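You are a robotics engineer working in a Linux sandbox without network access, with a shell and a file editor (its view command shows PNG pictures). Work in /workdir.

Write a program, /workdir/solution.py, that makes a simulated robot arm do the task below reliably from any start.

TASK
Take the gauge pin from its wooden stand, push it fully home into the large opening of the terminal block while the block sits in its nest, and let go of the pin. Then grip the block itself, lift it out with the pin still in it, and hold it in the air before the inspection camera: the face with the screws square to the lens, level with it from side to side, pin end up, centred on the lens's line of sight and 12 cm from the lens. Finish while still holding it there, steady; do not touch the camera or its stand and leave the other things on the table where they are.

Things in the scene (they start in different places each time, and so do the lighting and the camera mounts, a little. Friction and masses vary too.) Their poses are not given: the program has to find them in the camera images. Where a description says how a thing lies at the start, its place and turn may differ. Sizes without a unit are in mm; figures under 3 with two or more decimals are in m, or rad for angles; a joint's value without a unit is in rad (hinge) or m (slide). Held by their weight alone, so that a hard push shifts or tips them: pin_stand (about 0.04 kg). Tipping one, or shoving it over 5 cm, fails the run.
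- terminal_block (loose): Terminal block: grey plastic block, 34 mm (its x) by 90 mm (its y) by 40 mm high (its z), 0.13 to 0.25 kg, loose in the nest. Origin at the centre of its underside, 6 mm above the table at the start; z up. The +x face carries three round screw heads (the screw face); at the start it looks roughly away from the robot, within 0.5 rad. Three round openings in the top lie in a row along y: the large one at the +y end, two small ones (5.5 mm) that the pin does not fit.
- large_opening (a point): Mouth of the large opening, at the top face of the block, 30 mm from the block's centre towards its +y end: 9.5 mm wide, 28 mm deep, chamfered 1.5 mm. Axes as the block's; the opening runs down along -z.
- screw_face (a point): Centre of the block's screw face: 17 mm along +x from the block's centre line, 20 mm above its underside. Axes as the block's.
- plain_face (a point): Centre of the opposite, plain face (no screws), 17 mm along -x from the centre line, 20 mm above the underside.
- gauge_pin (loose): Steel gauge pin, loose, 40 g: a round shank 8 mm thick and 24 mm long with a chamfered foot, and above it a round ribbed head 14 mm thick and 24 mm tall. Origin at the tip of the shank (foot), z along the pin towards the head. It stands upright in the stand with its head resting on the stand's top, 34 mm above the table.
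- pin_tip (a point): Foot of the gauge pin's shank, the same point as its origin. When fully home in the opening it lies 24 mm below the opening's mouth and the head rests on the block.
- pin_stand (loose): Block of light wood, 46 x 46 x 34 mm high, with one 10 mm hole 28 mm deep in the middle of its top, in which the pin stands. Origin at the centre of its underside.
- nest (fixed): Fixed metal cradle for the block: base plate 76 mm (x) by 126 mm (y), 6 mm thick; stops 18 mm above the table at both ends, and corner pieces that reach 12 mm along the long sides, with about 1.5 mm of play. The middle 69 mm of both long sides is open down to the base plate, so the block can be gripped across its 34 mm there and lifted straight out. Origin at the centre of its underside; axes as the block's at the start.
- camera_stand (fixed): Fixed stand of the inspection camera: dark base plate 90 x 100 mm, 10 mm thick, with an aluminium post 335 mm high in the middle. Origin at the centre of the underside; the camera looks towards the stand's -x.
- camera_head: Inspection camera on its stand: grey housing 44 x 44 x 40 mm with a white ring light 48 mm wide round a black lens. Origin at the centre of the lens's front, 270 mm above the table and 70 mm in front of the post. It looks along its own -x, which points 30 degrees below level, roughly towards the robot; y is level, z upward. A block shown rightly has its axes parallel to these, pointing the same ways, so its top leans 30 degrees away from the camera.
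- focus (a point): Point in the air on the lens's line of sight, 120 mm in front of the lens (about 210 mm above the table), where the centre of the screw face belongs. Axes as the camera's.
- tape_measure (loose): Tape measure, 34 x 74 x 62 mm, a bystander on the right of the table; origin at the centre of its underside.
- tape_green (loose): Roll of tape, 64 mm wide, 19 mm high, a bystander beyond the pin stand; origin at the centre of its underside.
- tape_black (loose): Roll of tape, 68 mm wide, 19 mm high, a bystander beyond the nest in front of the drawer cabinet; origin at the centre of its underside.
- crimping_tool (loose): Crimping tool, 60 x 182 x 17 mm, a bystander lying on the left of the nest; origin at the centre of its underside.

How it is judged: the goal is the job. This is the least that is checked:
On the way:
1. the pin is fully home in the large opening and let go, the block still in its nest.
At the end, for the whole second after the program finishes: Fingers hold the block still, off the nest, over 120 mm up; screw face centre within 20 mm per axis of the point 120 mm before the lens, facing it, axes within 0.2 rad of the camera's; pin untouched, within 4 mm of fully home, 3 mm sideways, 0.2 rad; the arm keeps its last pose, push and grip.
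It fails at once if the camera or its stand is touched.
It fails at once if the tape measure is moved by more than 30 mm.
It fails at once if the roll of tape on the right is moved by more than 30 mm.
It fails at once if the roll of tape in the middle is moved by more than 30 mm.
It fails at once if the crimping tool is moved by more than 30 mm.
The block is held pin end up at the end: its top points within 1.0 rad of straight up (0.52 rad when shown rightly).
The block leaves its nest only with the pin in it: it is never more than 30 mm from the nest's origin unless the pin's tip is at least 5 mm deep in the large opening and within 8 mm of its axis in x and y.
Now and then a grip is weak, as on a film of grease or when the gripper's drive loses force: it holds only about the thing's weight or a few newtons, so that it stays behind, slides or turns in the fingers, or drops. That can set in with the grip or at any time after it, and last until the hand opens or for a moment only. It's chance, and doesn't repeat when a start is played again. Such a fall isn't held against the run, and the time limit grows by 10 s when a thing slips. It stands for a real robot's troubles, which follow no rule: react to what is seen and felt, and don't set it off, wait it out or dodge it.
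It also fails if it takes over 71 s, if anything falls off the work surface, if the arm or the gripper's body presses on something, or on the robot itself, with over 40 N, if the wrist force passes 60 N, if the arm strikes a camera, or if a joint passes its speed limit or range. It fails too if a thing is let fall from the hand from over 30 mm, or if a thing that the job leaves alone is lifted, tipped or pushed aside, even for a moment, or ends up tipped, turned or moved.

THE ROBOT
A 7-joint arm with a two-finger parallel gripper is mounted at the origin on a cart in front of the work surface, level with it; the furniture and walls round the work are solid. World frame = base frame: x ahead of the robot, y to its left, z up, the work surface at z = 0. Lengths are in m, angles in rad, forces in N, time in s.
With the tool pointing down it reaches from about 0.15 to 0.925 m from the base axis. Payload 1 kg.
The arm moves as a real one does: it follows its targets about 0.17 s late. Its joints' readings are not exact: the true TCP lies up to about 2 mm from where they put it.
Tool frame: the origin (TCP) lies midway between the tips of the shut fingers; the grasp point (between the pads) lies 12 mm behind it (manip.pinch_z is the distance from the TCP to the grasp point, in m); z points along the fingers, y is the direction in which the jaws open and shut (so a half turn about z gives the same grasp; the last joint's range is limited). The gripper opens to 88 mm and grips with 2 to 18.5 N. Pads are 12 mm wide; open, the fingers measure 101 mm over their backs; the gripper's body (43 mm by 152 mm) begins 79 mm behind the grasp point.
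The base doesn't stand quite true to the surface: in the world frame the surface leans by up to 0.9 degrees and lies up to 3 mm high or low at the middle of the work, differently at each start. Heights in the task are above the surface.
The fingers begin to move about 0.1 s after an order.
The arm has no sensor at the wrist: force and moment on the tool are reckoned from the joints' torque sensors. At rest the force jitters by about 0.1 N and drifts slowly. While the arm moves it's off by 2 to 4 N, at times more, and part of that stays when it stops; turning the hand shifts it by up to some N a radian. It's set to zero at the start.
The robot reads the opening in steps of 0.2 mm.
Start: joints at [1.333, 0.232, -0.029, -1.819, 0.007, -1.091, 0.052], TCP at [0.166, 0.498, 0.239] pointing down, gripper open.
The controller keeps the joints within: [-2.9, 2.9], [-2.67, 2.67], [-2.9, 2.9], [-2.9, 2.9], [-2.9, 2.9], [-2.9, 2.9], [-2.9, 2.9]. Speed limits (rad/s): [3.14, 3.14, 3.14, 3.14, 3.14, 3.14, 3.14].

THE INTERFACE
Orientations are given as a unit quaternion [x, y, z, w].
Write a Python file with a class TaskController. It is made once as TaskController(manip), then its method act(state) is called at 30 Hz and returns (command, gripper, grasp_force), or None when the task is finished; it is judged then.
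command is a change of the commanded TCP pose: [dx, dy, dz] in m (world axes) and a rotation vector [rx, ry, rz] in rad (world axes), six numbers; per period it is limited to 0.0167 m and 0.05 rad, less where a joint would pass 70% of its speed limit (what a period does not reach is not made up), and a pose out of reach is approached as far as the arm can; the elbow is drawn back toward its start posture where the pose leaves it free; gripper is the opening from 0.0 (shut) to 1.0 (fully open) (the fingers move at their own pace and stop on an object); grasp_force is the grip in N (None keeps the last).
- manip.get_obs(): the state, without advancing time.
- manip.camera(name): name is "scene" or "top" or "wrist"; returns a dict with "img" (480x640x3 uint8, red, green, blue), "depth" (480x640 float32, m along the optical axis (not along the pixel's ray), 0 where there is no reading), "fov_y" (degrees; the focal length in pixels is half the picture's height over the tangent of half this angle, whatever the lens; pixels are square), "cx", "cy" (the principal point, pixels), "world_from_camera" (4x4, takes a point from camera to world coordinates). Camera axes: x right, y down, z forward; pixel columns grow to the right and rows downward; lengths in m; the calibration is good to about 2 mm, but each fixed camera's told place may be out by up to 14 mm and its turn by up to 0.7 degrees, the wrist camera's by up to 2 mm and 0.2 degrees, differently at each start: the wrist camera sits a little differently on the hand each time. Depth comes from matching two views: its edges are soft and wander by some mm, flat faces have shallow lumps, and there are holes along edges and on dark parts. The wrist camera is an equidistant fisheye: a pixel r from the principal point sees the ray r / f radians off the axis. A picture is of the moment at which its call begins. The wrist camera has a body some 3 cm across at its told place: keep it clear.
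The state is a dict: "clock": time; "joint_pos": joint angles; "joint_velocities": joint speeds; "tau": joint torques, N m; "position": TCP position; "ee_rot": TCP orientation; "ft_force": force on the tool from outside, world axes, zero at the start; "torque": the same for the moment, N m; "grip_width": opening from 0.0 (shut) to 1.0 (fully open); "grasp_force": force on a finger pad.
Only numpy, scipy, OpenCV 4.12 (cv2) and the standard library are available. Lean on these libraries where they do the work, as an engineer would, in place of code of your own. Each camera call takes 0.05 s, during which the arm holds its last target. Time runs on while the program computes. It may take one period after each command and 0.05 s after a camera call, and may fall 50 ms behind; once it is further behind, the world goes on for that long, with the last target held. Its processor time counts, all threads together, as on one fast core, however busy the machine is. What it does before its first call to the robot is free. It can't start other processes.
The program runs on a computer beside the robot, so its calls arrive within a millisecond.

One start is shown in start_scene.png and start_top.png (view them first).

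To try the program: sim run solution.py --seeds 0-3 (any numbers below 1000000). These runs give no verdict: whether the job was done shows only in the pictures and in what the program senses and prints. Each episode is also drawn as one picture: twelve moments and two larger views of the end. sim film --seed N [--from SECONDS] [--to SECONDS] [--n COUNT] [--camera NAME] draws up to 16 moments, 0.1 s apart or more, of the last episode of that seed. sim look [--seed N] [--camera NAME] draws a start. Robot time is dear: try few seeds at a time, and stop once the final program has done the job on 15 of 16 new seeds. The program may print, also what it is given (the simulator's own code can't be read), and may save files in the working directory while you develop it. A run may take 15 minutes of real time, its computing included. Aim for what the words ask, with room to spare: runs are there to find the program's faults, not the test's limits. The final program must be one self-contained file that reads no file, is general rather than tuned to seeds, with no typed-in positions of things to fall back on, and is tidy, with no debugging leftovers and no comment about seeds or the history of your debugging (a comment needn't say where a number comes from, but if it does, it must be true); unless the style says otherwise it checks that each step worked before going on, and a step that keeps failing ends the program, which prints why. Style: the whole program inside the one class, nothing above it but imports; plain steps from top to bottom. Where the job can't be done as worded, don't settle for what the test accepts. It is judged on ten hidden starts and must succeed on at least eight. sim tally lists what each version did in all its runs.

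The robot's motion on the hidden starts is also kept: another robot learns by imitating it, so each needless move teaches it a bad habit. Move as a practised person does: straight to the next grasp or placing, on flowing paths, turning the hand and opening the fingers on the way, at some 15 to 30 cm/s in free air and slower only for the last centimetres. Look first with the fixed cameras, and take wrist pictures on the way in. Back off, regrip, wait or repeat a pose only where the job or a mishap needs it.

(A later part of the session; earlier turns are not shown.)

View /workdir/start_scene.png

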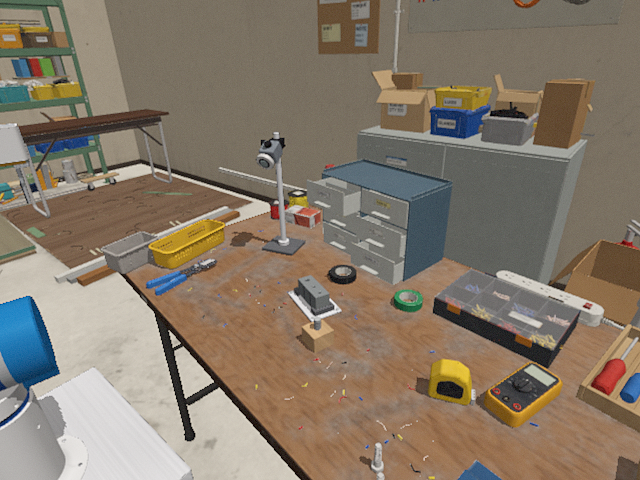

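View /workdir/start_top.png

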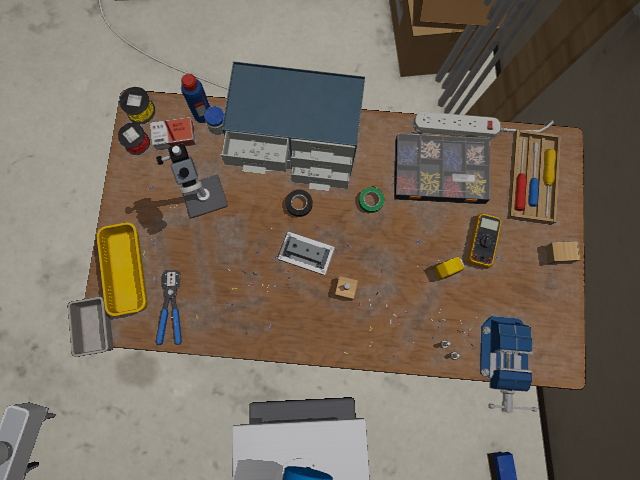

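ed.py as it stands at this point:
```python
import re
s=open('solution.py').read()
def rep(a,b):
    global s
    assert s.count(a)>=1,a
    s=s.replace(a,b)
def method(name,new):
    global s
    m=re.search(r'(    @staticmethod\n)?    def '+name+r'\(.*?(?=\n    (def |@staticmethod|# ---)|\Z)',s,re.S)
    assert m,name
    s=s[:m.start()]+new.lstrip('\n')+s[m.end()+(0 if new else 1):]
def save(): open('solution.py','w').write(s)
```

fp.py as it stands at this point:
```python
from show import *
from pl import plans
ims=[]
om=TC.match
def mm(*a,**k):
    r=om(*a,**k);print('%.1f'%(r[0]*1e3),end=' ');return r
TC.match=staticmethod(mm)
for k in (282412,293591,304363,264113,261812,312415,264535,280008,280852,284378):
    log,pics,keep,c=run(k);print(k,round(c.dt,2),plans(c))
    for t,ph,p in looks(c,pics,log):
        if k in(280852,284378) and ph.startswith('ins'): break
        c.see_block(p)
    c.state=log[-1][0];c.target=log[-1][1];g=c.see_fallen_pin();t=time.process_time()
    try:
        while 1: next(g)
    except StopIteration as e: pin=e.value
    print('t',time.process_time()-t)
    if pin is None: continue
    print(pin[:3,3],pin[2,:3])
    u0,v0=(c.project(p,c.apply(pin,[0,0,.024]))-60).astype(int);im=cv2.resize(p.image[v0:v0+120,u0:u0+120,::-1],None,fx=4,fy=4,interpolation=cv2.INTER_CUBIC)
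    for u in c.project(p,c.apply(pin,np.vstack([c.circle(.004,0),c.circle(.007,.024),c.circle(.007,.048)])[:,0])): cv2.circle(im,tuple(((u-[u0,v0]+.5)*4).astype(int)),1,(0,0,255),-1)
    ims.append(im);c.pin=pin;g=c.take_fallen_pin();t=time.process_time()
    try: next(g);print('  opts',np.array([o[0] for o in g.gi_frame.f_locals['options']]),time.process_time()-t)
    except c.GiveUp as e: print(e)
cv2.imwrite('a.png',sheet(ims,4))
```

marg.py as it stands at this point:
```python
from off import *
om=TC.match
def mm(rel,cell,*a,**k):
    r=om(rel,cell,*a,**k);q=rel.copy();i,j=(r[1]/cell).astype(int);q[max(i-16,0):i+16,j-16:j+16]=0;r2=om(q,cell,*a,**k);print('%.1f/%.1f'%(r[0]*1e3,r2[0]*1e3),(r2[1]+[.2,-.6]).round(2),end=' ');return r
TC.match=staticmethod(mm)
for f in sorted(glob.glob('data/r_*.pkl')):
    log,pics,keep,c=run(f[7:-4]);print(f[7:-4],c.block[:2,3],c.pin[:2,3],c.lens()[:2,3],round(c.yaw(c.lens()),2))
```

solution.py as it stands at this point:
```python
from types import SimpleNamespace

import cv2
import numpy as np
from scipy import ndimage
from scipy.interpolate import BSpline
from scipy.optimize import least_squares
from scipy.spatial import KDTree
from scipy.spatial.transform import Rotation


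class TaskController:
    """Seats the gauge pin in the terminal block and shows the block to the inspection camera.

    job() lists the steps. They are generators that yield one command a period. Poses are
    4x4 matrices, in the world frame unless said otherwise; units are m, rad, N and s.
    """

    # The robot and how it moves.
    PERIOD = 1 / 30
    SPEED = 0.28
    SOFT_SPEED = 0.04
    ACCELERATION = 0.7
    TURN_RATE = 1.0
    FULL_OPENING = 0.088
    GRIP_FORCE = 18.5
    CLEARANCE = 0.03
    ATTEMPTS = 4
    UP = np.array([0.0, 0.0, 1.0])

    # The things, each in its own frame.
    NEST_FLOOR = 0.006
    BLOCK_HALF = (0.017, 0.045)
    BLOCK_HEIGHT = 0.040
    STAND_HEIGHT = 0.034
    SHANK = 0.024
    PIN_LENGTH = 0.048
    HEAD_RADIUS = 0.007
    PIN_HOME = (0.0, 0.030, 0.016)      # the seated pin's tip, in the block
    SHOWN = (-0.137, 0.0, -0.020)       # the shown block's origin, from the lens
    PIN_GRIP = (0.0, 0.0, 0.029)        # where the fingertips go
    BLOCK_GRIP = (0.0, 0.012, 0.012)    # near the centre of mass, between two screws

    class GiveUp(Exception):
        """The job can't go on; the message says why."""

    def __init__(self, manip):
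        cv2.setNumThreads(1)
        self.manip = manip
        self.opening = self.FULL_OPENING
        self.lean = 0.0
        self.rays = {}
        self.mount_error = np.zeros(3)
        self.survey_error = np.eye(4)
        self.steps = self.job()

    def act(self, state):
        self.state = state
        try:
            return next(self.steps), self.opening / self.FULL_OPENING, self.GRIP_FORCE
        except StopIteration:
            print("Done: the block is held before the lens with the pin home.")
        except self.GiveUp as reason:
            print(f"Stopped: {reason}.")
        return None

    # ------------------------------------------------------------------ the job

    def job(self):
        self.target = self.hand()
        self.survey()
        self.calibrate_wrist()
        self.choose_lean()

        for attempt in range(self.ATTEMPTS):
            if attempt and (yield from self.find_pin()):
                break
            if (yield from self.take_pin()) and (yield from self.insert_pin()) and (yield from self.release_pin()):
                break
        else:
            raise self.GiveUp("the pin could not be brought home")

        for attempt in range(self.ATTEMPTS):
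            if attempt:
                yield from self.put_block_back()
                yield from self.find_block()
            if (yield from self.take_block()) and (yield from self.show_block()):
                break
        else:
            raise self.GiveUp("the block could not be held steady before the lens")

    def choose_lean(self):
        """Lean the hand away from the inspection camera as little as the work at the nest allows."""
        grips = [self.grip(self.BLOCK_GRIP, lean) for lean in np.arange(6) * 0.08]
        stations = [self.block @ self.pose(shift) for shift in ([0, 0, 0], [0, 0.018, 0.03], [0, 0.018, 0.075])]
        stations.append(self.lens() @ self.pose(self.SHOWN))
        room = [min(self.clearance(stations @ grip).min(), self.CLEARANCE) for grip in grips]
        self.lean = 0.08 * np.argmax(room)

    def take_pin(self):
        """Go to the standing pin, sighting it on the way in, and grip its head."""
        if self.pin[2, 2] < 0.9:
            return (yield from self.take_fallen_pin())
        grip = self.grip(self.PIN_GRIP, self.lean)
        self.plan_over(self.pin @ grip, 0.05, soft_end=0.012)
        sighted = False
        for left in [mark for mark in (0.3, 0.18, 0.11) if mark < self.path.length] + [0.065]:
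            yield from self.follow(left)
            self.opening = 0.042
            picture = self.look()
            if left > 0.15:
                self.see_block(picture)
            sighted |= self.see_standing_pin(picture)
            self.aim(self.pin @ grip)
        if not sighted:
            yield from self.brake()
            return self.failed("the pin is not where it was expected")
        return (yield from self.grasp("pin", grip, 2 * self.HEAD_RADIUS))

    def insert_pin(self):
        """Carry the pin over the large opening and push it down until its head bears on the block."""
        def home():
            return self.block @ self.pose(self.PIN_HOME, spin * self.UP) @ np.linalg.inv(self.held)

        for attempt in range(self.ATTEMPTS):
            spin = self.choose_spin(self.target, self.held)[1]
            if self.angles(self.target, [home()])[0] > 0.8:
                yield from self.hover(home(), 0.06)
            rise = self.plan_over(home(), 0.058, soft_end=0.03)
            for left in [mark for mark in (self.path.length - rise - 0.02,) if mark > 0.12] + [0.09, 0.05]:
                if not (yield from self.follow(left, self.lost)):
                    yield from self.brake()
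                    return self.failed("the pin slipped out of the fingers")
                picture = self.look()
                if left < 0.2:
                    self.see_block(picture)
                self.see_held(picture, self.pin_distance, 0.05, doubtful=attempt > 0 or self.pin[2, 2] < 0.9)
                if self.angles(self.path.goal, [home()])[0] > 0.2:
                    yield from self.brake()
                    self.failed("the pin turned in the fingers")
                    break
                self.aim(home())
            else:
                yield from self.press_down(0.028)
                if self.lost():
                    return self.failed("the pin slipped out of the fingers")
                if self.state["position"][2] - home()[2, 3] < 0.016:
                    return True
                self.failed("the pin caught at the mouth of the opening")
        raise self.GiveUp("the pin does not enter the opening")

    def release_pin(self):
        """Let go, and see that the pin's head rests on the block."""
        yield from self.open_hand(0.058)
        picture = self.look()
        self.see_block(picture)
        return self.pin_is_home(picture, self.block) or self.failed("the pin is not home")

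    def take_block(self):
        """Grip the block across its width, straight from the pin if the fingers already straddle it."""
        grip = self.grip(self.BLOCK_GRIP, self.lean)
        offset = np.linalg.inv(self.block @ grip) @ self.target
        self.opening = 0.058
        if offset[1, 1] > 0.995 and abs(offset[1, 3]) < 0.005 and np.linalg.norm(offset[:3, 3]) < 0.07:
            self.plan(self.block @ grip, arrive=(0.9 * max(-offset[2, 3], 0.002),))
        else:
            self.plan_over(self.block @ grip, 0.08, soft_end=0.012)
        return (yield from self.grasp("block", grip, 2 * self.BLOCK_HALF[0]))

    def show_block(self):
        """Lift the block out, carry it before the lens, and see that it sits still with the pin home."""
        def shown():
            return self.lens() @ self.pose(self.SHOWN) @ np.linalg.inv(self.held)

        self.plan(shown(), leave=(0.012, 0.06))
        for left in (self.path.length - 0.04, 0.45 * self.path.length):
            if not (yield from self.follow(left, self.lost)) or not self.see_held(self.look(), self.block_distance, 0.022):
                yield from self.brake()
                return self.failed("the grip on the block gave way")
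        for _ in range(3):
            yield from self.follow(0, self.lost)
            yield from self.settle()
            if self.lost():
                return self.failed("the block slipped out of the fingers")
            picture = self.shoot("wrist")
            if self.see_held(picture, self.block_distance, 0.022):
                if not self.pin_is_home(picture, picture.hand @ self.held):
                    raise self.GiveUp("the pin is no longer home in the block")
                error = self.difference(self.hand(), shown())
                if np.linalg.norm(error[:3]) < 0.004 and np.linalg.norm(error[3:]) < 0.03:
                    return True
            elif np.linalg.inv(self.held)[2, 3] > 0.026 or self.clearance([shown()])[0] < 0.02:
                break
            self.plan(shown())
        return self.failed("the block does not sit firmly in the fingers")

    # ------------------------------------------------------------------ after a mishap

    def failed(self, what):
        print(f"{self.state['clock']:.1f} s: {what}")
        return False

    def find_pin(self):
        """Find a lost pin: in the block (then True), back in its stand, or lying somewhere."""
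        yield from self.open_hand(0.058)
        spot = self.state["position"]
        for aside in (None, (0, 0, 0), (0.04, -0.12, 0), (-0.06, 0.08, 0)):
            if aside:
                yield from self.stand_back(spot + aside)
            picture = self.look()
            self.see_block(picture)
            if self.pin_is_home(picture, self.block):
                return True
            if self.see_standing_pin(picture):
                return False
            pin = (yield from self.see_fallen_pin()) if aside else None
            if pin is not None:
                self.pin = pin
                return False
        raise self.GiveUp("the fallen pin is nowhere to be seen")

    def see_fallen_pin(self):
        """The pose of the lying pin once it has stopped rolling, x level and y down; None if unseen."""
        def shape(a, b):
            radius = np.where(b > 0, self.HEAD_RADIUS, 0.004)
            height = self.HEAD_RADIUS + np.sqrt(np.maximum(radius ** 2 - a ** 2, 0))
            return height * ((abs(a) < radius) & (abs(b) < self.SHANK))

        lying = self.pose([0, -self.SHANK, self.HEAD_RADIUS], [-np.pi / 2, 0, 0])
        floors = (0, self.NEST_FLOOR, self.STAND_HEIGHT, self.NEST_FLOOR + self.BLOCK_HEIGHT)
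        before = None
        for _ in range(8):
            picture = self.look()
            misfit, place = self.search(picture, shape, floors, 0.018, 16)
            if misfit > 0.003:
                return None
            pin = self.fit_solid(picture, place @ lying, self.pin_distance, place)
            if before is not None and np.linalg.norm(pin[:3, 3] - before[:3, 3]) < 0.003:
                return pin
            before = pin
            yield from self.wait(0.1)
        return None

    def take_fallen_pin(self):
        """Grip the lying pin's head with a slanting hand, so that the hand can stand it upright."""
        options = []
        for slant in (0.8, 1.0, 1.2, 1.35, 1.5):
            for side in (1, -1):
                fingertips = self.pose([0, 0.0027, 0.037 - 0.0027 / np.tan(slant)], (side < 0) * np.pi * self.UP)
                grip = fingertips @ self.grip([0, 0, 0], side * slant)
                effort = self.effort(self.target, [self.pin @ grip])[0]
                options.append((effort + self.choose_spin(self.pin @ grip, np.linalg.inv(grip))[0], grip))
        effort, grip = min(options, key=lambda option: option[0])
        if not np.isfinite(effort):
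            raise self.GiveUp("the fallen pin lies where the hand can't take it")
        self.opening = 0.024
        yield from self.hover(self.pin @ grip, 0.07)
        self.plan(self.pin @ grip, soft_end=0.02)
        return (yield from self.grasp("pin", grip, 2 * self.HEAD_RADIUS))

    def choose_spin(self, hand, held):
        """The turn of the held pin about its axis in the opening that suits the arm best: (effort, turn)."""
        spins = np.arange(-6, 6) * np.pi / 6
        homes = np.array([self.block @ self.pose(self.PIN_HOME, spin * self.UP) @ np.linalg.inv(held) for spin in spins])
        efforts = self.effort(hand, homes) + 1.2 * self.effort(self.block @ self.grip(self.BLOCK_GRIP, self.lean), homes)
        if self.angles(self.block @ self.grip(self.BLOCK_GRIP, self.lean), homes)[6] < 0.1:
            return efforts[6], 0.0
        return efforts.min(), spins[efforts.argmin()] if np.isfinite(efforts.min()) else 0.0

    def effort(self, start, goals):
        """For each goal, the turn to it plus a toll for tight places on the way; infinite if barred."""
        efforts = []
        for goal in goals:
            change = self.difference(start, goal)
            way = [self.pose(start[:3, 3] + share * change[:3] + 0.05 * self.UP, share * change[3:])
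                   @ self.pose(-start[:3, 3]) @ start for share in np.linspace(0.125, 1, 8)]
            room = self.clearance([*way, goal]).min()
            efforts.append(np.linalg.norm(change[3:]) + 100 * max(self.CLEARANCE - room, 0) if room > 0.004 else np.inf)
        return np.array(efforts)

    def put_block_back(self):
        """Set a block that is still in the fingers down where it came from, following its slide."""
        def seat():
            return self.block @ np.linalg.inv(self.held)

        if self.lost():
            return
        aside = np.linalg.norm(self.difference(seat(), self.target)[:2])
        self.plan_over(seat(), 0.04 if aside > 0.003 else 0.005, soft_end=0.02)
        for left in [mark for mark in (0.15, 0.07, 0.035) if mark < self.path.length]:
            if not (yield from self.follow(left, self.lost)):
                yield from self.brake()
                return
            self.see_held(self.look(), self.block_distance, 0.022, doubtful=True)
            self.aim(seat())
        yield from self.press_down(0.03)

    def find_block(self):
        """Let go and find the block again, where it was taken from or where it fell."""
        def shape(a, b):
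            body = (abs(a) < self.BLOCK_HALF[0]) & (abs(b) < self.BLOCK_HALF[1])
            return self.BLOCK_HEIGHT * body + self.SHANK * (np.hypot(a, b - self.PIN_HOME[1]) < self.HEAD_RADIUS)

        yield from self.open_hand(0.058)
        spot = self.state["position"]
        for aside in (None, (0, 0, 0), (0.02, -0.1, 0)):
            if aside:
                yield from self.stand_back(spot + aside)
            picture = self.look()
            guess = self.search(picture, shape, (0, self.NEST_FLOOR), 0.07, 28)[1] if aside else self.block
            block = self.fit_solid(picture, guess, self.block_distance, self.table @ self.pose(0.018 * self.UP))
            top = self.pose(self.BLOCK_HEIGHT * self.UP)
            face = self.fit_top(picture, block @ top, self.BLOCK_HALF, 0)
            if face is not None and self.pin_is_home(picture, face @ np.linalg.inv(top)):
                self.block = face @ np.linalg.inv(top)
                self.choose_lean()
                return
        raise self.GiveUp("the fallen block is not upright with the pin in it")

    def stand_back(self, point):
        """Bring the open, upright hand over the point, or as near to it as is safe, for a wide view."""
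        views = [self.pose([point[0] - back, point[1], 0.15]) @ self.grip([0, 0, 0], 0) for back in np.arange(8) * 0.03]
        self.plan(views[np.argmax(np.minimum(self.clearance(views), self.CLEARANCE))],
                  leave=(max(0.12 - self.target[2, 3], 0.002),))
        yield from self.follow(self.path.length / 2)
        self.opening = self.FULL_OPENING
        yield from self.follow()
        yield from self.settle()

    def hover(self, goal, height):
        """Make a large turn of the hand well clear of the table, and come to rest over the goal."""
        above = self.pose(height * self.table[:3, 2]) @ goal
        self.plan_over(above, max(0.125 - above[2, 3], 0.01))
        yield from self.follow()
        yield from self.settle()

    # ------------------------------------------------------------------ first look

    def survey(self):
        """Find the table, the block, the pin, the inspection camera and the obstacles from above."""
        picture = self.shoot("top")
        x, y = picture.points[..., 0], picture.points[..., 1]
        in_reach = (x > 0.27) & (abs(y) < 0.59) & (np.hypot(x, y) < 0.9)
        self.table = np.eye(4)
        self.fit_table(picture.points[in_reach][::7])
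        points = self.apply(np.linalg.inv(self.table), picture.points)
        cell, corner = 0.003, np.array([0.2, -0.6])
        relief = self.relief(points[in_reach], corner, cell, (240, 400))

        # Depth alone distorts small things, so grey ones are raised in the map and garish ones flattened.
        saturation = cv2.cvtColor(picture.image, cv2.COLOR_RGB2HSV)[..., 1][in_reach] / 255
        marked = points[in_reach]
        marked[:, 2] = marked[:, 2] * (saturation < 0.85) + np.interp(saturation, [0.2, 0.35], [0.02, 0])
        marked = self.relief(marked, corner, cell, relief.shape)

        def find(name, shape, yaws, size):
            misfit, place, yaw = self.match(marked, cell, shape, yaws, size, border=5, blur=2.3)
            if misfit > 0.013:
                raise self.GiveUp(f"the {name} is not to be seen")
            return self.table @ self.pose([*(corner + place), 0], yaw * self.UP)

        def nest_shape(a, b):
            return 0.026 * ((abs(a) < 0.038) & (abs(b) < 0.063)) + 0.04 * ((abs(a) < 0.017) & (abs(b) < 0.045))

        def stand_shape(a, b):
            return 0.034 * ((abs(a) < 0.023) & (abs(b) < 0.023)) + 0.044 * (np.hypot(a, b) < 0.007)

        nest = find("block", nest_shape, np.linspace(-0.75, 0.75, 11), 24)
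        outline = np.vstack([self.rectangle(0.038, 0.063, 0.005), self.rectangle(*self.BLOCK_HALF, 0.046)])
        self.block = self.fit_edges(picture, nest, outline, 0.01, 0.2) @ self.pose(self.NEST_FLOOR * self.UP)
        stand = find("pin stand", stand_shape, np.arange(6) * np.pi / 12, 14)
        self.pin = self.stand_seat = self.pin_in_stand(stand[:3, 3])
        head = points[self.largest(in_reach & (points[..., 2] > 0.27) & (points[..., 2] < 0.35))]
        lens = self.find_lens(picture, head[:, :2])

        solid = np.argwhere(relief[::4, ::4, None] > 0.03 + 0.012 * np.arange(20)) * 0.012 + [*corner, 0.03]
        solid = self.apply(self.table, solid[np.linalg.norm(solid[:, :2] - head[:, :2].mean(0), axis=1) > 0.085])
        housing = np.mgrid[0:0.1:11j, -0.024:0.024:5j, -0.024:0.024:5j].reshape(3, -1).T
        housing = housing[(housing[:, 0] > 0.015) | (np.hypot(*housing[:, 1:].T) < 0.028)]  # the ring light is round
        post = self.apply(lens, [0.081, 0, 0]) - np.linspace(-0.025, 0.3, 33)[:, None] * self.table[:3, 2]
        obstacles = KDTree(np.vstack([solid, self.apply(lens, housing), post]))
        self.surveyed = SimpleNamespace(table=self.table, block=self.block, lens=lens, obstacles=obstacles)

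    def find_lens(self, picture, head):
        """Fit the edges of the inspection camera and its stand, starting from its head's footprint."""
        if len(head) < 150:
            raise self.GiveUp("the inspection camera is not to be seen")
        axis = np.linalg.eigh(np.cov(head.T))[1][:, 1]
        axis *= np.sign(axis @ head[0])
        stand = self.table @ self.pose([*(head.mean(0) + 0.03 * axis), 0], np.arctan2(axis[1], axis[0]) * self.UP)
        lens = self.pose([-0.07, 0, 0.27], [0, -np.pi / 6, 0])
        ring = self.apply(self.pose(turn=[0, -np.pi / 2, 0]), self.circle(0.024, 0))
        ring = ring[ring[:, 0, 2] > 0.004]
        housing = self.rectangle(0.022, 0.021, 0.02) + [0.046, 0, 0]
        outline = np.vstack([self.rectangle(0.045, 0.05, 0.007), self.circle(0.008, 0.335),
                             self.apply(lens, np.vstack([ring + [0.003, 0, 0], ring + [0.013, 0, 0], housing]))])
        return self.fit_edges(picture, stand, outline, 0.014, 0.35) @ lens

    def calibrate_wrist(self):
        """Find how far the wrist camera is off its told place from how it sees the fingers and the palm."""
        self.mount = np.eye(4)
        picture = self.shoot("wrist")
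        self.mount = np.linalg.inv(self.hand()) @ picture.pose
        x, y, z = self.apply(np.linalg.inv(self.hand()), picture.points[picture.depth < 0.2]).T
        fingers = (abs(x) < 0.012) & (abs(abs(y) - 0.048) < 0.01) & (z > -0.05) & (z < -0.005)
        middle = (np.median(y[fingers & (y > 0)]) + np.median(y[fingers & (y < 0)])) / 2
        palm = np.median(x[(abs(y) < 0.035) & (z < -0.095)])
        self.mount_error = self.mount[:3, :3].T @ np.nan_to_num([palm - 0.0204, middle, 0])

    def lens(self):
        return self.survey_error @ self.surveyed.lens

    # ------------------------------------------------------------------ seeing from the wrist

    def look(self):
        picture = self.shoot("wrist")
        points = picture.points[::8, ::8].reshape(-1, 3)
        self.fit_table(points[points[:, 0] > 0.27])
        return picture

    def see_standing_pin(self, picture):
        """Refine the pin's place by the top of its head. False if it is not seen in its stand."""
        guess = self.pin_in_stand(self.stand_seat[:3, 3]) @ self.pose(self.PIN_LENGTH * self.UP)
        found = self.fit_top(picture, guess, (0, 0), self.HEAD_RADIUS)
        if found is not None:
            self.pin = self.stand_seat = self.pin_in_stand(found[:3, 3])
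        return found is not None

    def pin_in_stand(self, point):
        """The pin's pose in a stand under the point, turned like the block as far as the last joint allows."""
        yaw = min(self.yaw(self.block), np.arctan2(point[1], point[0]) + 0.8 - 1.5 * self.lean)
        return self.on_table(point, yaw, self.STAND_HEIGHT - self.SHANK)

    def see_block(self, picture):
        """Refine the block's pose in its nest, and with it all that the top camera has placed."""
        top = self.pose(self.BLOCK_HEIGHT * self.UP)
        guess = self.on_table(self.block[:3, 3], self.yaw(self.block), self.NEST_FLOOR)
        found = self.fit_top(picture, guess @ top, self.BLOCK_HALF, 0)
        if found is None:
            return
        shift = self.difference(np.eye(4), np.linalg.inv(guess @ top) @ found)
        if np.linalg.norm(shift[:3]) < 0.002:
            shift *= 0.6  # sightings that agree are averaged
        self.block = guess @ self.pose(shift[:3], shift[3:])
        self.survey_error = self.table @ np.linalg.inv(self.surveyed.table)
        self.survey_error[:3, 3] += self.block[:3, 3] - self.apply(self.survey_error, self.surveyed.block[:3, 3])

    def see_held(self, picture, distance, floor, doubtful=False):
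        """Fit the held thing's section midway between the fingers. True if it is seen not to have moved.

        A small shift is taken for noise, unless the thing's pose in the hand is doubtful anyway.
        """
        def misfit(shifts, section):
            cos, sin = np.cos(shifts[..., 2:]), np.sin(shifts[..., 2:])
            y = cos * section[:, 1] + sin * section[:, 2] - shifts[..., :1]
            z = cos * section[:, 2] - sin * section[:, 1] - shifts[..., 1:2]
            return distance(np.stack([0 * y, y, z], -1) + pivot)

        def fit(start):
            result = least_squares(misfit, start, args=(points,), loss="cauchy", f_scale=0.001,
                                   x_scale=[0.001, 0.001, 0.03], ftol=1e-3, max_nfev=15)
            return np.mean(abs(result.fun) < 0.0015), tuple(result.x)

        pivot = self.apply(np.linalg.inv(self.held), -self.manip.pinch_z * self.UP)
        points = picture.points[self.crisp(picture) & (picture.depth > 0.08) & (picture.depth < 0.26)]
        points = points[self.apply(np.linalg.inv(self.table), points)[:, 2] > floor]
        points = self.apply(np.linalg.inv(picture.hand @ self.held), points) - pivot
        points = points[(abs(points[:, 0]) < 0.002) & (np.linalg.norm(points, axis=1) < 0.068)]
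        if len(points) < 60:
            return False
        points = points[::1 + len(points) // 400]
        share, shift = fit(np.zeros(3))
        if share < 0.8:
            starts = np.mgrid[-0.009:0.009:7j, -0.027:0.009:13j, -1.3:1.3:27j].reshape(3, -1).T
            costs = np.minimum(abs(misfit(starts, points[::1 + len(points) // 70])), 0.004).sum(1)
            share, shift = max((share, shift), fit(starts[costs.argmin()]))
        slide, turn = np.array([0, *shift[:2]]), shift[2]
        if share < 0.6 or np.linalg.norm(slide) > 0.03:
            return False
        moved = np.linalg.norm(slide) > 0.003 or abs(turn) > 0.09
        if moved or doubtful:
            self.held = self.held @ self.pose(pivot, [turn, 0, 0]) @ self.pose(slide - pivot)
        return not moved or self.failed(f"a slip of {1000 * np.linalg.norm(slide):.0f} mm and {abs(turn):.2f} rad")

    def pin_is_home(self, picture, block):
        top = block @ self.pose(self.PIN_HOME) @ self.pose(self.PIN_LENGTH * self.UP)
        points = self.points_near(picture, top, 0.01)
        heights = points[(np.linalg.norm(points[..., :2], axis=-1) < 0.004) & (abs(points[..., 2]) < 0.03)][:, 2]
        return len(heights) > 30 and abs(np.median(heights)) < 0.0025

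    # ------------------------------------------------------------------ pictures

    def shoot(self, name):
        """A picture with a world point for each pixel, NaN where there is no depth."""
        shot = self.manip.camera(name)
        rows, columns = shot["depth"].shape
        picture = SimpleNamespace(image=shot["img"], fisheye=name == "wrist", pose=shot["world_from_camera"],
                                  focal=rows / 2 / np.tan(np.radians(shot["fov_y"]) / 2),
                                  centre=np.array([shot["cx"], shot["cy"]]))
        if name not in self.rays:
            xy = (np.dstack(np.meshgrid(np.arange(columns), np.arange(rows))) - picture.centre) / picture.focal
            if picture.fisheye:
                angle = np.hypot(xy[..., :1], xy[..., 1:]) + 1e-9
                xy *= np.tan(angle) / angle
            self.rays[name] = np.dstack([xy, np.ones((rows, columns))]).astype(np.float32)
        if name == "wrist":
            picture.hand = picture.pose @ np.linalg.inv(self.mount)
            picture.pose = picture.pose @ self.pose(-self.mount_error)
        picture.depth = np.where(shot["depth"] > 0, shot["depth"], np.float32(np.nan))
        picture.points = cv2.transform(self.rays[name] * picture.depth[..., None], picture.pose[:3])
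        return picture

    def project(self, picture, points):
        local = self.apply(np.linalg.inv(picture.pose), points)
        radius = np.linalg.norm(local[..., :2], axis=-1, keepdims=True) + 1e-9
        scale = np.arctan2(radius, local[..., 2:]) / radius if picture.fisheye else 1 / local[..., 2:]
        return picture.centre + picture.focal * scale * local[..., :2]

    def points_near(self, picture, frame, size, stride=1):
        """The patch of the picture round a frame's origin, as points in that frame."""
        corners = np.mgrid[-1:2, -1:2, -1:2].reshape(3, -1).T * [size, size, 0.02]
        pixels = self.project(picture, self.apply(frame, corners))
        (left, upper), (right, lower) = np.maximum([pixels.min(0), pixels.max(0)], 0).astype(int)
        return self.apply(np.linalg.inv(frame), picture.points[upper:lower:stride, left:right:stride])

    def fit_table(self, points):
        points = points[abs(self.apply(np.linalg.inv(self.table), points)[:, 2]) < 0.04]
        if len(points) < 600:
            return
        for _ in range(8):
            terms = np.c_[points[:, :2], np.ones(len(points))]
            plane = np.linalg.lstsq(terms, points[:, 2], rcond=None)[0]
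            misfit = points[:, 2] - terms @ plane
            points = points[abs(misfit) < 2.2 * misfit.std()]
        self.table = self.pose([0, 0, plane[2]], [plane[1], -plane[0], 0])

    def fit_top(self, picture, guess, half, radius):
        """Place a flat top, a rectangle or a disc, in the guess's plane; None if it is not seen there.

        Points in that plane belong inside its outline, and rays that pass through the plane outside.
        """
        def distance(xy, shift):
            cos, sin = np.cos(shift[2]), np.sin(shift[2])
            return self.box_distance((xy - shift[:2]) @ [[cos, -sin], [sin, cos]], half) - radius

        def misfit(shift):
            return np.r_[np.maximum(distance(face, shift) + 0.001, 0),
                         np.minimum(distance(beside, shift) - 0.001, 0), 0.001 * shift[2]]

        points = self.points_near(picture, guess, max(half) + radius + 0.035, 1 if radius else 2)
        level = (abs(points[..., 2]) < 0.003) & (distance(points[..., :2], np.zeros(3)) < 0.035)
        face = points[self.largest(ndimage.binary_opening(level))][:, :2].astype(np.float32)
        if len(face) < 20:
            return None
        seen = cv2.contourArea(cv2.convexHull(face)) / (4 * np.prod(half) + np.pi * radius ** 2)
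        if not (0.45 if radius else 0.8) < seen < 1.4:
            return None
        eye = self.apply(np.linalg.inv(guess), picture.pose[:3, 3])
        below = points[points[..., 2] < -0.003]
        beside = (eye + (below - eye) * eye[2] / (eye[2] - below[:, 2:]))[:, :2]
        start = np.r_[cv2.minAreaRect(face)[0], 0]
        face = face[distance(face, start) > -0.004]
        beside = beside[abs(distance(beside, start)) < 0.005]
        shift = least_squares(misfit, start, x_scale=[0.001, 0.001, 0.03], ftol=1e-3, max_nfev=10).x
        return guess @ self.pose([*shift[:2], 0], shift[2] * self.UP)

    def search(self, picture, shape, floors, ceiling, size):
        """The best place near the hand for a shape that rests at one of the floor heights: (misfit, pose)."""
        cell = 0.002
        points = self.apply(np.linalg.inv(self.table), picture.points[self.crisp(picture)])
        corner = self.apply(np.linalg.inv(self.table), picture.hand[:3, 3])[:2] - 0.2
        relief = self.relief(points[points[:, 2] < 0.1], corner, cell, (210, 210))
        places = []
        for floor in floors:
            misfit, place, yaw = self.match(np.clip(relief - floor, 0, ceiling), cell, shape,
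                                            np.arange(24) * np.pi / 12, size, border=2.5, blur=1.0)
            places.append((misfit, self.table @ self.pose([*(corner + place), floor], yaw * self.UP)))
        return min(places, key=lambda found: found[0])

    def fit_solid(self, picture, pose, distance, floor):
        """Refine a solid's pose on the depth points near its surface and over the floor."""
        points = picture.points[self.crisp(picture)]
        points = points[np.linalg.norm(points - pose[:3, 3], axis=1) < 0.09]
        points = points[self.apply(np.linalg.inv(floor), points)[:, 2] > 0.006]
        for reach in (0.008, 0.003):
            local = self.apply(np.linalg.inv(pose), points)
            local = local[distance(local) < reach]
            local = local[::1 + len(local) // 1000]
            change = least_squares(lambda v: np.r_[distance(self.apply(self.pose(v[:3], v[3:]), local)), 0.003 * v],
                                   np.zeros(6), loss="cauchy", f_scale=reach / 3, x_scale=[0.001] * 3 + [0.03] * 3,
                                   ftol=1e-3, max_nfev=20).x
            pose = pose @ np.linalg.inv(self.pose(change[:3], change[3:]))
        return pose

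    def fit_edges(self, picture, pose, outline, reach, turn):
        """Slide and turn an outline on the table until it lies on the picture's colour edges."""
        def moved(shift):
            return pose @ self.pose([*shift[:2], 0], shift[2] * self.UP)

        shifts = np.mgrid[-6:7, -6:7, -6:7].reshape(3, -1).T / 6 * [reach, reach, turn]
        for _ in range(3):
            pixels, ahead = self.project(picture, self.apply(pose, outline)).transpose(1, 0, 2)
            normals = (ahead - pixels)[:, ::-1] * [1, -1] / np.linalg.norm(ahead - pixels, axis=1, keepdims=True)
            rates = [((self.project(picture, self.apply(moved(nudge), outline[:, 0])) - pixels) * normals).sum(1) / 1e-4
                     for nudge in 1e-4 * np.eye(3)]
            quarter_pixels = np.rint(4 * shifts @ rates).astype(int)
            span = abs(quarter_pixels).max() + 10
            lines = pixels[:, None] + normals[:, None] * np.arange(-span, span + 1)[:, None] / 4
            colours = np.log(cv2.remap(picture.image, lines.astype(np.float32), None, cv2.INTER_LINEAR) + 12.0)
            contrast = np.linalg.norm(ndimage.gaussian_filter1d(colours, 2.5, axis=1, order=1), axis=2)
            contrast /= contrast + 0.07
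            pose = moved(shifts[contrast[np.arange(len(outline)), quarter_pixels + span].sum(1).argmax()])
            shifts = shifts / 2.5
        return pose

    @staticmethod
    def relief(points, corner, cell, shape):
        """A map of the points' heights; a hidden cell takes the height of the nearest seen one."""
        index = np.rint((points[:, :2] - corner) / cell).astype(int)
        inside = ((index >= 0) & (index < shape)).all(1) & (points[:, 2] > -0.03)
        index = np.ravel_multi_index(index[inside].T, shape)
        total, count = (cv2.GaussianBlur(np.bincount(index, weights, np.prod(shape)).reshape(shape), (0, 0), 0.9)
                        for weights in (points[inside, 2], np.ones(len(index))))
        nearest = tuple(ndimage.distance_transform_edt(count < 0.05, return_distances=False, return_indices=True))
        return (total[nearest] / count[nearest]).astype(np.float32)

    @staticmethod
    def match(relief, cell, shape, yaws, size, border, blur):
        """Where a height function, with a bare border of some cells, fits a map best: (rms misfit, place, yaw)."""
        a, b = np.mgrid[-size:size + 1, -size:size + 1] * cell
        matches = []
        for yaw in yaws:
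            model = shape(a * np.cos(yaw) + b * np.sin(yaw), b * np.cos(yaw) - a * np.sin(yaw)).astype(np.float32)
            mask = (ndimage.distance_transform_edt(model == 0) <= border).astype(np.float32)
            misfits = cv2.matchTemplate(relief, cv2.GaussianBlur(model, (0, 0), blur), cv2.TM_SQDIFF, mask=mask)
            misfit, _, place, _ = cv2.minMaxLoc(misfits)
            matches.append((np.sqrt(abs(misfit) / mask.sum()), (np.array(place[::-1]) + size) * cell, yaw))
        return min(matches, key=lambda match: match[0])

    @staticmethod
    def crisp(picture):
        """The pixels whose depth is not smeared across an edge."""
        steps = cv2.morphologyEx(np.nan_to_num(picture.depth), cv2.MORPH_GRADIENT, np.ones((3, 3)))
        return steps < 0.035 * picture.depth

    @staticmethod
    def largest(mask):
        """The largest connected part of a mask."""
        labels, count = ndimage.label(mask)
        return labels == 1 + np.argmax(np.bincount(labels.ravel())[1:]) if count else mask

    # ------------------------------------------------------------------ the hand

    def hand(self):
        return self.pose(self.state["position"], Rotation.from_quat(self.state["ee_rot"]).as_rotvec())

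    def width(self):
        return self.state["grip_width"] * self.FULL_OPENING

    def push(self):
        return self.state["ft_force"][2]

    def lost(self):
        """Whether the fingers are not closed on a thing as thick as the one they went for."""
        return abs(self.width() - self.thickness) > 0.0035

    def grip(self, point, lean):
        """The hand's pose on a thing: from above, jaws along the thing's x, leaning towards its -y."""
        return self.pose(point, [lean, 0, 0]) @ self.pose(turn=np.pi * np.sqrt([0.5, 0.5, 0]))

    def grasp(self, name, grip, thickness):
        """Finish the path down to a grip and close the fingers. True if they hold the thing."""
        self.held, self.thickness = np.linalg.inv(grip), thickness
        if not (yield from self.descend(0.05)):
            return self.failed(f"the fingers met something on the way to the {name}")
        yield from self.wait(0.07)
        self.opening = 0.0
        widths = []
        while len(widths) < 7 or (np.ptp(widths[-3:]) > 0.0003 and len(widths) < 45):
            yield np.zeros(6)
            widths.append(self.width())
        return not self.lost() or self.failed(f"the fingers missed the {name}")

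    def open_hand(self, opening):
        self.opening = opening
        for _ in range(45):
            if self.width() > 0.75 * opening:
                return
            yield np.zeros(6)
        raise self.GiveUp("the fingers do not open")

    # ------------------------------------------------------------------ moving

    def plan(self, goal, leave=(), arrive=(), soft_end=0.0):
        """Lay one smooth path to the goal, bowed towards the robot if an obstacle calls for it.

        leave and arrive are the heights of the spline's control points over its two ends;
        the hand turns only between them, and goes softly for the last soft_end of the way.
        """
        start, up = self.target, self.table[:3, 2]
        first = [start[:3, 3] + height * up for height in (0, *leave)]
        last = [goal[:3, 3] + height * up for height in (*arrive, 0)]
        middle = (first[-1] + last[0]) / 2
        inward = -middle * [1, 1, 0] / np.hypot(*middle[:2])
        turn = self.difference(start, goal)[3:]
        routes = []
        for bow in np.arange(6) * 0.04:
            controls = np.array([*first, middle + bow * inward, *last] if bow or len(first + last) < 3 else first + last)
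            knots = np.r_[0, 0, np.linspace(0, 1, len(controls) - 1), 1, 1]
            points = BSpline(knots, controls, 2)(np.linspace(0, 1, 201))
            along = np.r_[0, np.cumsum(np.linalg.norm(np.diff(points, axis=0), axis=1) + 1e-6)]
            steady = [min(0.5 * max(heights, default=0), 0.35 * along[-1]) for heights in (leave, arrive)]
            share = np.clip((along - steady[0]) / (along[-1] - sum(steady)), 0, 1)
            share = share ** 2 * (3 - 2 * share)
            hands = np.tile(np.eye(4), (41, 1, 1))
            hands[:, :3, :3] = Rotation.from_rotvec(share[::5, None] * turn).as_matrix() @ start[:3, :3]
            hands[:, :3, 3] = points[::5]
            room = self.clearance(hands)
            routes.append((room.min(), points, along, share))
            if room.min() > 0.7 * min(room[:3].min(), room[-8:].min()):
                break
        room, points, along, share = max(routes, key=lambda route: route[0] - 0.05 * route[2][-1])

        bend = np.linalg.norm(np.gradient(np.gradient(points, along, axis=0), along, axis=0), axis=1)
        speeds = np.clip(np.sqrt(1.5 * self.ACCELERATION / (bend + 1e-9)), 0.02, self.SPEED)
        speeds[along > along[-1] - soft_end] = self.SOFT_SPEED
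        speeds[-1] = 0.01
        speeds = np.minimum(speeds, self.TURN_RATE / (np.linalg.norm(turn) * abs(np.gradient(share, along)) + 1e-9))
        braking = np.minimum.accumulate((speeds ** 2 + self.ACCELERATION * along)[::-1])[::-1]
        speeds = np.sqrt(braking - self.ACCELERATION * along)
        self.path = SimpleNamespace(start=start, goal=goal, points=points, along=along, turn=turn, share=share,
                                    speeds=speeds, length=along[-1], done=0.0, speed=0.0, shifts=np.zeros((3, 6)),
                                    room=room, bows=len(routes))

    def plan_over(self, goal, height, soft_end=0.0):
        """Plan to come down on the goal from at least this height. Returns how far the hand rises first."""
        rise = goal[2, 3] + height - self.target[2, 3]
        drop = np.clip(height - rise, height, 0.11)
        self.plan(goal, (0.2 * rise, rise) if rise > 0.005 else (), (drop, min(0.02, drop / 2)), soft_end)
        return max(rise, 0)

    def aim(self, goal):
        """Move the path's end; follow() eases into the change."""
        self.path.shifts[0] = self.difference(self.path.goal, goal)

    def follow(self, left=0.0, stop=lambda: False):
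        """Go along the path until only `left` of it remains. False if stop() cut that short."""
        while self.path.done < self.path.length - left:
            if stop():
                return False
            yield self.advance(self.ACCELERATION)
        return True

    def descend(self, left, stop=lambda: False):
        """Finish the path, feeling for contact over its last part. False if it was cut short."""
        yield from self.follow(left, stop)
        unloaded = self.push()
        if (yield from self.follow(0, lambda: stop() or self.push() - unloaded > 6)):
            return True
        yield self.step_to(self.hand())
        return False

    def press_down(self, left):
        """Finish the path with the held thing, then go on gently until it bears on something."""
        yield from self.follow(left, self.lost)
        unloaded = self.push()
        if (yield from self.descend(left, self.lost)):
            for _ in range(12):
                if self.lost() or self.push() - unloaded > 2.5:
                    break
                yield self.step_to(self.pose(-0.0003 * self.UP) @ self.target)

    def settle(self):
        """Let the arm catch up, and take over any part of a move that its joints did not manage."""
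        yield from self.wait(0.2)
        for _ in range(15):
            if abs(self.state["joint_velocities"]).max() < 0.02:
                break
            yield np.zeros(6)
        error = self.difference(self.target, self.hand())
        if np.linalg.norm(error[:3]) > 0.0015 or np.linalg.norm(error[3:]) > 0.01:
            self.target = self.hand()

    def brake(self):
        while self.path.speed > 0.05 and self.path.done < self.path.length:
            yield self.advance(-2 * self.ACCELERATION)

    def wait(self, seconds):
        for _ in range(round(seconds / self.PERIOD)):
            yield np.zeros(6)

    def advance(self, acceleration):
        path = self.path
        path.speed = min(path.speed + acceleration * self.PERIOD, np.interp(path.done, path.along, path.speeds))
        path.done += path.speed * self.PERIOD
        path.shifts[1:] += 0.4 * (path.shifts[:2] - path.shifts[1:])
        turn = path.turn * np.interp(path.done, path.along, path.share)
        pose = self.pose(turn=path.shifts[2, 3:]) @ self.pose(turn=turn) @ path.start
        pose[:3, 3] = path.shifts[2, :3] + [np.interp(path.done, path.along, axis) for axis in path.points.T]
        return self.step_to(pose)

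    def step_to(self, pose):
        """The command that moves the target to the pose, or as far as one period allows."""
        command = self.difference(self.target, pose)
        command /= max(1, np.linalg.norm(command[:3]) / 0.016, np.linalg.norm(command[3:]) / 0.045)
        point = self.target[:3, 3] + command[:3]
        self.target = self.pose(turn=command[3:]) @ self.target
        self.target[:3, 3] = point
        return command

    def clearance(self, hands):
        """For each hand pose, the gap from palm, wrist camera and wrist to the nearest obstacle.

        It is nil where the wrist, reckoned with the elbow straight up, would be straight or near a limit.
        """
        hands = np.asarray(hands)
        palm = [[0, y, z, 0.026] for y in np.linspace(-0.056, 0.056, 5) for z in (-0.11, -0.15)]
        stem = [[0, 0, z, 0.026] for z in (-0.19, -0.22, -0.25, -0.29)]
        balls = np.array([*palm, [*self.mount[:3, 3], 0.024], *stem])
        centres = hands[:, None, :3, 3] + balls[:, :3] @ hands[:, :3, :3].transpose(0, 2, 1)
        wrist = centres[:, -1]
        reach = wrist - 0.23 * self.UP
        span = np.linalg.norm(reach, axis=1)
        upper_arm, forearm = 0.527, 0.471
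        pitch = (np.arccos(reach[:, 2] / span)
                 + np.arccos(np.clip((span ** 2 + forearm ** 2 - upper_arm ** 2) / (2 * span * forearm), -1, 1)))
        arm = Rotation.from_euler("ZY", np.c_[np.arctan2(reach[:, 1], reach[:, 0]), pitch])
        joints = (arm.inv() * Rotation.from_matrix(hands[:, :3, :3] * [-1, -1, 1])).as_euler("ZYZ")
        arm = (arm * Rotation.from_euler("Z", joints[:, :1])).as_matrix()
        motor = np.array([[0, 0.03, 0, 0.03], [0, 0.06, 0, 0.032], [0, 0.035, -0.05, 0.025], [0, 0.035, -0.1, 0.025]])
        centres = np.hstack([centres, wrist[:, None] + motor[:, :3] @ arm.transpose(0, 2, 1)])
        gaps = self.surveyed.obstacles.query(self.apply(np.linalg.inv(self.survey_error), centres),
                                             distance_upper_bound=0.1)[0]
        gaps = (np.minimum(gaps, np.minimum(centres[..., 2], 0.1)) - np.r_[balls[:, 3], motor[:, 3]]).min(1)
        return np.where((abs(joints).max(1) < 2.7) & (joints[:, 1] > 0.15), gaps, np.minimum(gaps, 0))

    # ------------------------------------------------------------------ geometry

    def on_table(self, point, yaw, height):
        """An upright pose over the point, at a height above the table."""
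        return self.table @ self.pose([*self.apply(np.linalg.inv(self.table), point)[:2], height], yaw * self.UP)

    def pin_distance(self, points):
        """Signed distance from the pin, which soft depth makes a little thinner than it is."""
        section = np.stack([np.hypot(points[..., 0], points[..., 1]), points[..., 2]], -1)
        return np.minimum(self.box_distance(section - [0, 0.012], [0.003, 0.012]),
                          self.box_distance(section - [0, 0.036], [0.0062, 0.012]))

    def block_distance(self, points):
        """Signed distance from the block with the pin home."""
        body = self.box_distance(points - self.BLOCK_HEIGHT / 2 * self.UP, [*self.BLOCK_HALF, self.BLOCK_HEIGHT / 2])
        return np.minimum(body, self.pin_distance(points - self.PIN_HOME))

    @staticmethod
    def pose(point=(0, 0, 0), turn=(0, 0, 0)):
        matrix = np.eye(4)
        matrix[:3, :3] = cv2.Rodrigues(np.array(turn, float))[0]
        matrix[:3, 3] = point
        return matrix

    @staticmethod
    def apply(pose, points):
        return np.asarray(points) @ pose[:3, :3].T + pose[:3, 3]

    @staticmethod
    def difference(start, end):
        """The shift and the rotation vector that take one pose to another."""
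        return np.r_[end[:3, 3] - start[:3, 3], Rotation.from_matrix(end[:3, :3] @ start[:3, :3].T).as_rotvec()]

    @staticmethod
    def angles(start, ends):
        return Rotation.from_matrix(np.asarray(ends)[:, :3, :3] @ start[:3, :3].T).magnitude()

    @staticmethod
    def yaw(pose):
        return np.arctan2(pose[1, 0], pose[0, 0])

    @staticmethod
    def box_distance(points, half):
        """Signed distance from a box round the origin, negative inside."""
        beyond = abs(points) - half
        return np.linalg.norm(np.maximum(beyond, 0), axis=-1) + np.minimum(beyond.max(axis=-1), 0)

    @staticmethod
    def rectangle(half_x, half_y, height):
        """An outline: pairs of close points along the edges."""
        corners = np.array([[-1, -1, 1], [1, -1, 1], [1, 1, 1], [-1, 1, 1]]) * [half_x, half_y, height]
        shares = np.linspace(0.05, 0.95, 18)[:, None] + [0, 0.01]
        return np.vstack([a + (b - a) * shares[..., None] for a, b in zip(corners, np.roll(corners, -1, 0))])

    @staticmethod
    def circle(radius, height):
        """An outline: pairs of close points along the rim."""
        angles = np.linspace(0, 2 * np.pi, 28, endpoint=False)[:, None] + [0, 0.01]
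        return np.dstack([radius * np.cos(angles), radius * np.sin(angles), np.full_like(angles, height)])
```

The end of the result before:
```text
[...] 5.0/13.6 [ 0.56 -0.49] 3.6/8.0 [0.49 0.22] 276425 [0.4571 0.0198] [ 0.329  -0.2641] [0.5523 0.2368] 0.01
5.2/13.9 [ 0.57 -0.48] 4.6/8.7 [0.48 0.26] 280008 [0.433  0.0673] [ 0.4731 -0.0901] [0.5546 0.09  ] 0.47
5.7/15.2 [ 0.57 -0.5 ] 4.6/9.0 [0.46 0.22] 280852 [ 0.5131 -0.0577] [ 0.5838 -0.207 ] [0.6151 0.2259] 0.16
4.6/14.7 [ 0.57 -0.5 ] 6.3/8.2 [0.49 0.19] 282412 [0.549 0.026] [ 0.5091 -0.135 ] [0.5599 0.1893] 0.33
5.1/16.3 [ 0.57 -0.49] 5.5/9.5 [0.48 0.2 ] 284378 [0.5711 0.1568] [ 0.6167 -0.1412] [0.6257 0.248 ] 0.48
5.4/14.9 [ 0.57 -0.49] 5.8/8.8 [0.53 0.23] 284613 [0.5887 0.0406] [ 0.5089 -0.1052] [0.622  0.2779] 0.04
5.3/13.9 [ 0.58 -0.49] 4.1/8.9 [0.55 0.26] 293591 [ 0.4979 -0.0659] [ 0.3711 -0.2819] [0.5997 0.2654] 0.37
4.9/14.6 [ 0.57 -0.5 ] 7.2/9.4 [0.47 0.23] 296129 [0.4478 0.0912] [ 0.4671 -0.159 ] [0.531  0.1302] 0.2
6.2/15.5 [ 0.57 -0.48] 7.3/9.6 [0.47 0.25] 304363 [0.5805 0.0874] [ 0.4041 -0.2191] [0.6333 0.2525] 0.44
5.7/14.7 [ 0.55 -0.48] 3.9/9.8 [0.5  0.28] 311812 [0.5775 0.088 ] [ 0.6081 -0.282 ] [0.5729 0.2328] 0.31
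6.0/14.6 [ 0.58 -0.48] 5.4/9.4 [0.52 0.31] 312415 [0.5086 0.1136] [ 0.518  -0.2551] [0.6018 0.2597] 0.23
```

```bash
cd /workdir; python3 - <<'E'
from ed import *
import ed
a=ed.s.index("        # Depth alone distorts");b=ed.s.index("            if misfit > 0.013")
ed.s=ed.s[:a].rstrip('\n')+'''
        saturation = cv2.cvtColor(picture.image, cv2.COLOR_RGB2HSV)[..., 1][in_reach] / 255

        def find(name, shape, yaws, size, grey_bonus):
            # Depth distorts small things, so colour helps: garish ones are flattened, grey ones get a bonus.
            marked = points[in_reach]
            marked[:, 2] = marked[:, 2] * (saturation < 0.85) + np.interp(saturation, [0.2, 0.35], [grey_bonus, 0])
            marked = self.relief(marked, corner, cell, relief.shape)
            misfit, place, yaw = self.match(marked, cell, shape, yaws, size, border=5, blur=2.3)
'''+ed.s[b:]
rep("+ 0.044 * (np.hypot(a, b) < 0.007)","+ 0.019 * (np.hypot(a, b) < 0.007)")
rep("0.75, 11), 24)","0.75, 11), 24, grey_bonus=0.02)")
rep("np.pi / 12, 14)","np.pi / 12, 14, grey_bonus=-0.005)")
rep("(0.8, 1.0, 1.2, 1.35, 1.5)","np.linspace(0.75, 1.45, 6)")
rep("abs(joints).max(1) < 2.7)","abs(joints).max(1) < 2.8)")
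save()
E
OMP_NUM_THREADS=1 python3 fp.py | grep -E "opts|fallen"; python3 marg.py | cut -c1-60;  (cat solution.py devtail.py faulttail.py; echo "PHASE='insert_pin';LO=.15;HI=.9;DUR=.2;GAP=2.5;SALT=0") > devf.py; sim run devf.py --seeds 8-13 | grep -v drawn
```

```text
  opts [3.9752    inf 3.6221    inf 3.6984 8.0192 3.7882 9.1304 3.8961    inf 5.5135    inf] 0.189425556
  opts [3.5218    inf 3.4298    inf 3.47      inf 3.517     inf 3.5773    inf    inf    inf] 0.16109943400000004
  opts [   inf    inf    inf    inf    inf    inf    inf    inf 5.5075    inf 4.3057    inf] 0.1709481519999998
  opts [  inf   inf   inf   inf 5.749   inf   inf   inf   inf   inf   inf   inf] 0.1712875519999999
  opts [4.5772    inf 4.7465    inf 5.3188    inf    inf    inf    inf    inf    inf    inf] 0.16353704600000007
  opts [8.4627 3.537     inf 3.5364    inf 3.5417    inf 4.424     inf    inf    inf    inf] 0.16493082700000006
  opts [   inf 4.3691    inf 4.3248    inf 4.2901    inf 5.7165    inf    inf    inf    inf] 0.205359348
  opts [ 4.792  10.5148  3.9292 10.0321  3.6694 10.4431     inf     inf     inf     inf     inf     inf] 0.18377757200000033
4.7/14.2 [ 0.57 -0.48] 4.0/9.0 [ 0.61 -0.49] 261812 [0.4416 
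4.7/14.2 [ 0.55 -0.49] 3.0/9.6 [ 0.6 -0.5] 264113 [ 0.4352 -
9.3/14.3 [ 0.57 -0.47] 4.8/9.6 [ 0.61 -0.49] 264535 [0.578  
5.0/13.6 [ 0.56 -0.49] 3.4/10.5 [0.46 0.05] 276425 [0.4571 0
5.2/13.9 [ 0.57 -0.48] 3.8/10.4 [0.4  0.56] 280008 [0.433  0
5.7/15.2 [ 0.57 -0.5 ] 4.0/9.5 [ 0.6  -0.51] 280852 [ 0.5131
4.6/14.7 [ 0.57 -0.5 ] 5.9/8.5 [0.56 0.  ] 282412 [0.549 0.0
5.1/16.3 [ 0.57 -0.49] 4.8/8.3 [ 0.62 -0.5 ] 284378 [0.5711 
5.4/14.9 [ 0.57 -0.49] 5.7/8.9 [ 0.55 -0.47] 284613 [0.5887 
5.3/13.9 [ 0.58 -0.49] 3.8/9.0 [ 0.63 -0.5 ] 293591 [ 0.4979
4.9/14.6 [ 0.57 -0.5 ] 5.4/10.2 [0.38 0.54] 296129 [0.4478 0
6.2/15.5 [ 0.57 -0.48] 6.7/8.8 [ 0.53 -0.47] 304363 [0.5805 
5.7/14.7 [ 0.55 -0.48] 3.2/9.4 [ 0.58 -0.49] 311812 [0.5775 
6.0/14.6 [ 0.58 -0.48] 4.4/9.8 [ 0.62 -0.49] 312415 [0.5086 
seed 8: ran (14.07 s, 1.26 s of it while the program computed)
  peaks (forces smoothed over 0.04 s; joint_speed as a share of its limit): {'wrist_N': 1.83, 'joint_speed': 0.36}
  printed:
    DROP at 5.67 share 0.63 [ 0.5219 -0.0377  0.1108]
    6.1 s: the pin slipped out of the fingers
    Stopped: the fallen pin is nowhere to be seen.
    KEY 282412 t 12.35 lean 0.0 rooms [(68, 1), (44, 1), (44, 1), (44, 1), (33, 1)]
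seed 9: ran (23.69 s, 0.88 s of it while the program computed)
  peaks (forces smoothed over 0.04 s; joint_speed as a share of its limit): {'wrist_N': 5.73, 'joint_speed': 0.46}
  printed:
    DROP at 5.62 share 0.25 [ 0.3585 -0.2722  0.0955]
    6.2 s: the pin slipped out of the fingers
    15.3 s: the pin caught at the mouth of the opening
    Done: the block is held before the lens with the pin home.
    KEY 293591 t 22.2417 lean 0.0 rooms [(68, 1), (68, 1), (68, 1), (68, 1), (42, 1), (42, 1), (52, 1), (51, 1), (50, 1), (60, 1)]
seed 10: ran (23.41 s, 0.82 s of it while the program computed)
  peaks (forces smoothed over 0.04 s; joint_speed as a share of its limit): {'wrist_N': 5.16, 'joint_speed': 0.41}
  printed:
    DROP at 6.54 share 0.78 [0.5387 0.0151 0.1112]
    7.0 s: the pin slipped out of the fingers
    Done: the block is held before the lens with the pin home.
    KEY 304363 t 21.9583 lean 0.0 rooms [(68, 1), (42, 1), (53, 1), (21, 1), (25, 1), (35, 1), (29, 1), (29, 1), (60, 1)]
seed 11: ran (22.21 s, 0.86 s of it while the program computed)
  peaks (forces smoothed over 0.04 s; joint_speed as a share of its limit): {'wrist_N': 7.38, 'joint_speed': 0.53}
  printed:
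    DROP at 5.42 share 0.35 [ 0.465  -0.1853  0.0928]
    5.9 s: the pin slipped out of the fingers
    Done: the block is held before the lens with the pin home.
    KEY 264113 t 20.7583 lean 0.0 rooms [(68, 1), (68, 1), (68, 1), (18, 1), (18, 1), (18, 6), (60, 1), (60, 1), (60, 1)]
seed 12: ran (39.16 s, 1.52 s of it while the program computed)
  peaks (forces smoothed over 0.04 s; joint_speed as a share of its limit): {'wrist_N': 10.05, 'joint_speed': 0.68}
  printed:
    DROP at 5.22 share 0.3 [ 0.458  -0.1444  0.0918]
    5.8 s: the pin slipped out of the fingers
    15.6 s: the pin slipped out of the fingers
    26.6 s: a slip of 4 mm and 0.01 rad
    31.9 s: a slip of 3 mm and 0.20 rad
    32.1 s: the grip on the block gave way
    Done: the block is held before the lens with the pin home.
    KEY 261812 t 37.7083 lean 0.0 rooms [(68, 1), (68, 1), (68, 1), (68, 1), (31, 1), (31, 1), (68, 1), (68, 1), (68, 1), (29, 1), (29, 1), (68, 1), (60, 1), (60, 1), (62, 1), (61, 1), (61, 1)]
seed 13: ran (24.48 s, 0.93 s of it while the program computed)
  peaks (forces smoothed over 0.04 s; joint_speed as a share of its limit): {'wrist_N': 6.19, 'joint_speed': 0.44}
  printed:
    DROP at 6.01 share 0.29 [ 0.5062 -0.2097  0.1087]
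    6.5 s: the pin slipped out of the fingers
    17.2 s: the pin is not home
    Done: the block is held before the lens with the pin home.
    KEY 312415 t 23.0333 lean 0.0 rooms [(68, 1), (68, 1), (68, 1), (68, 1), (67, 1), (47, 1), (56, 1), (65, 3), (60, 1), (60, 1)]
6 run
```

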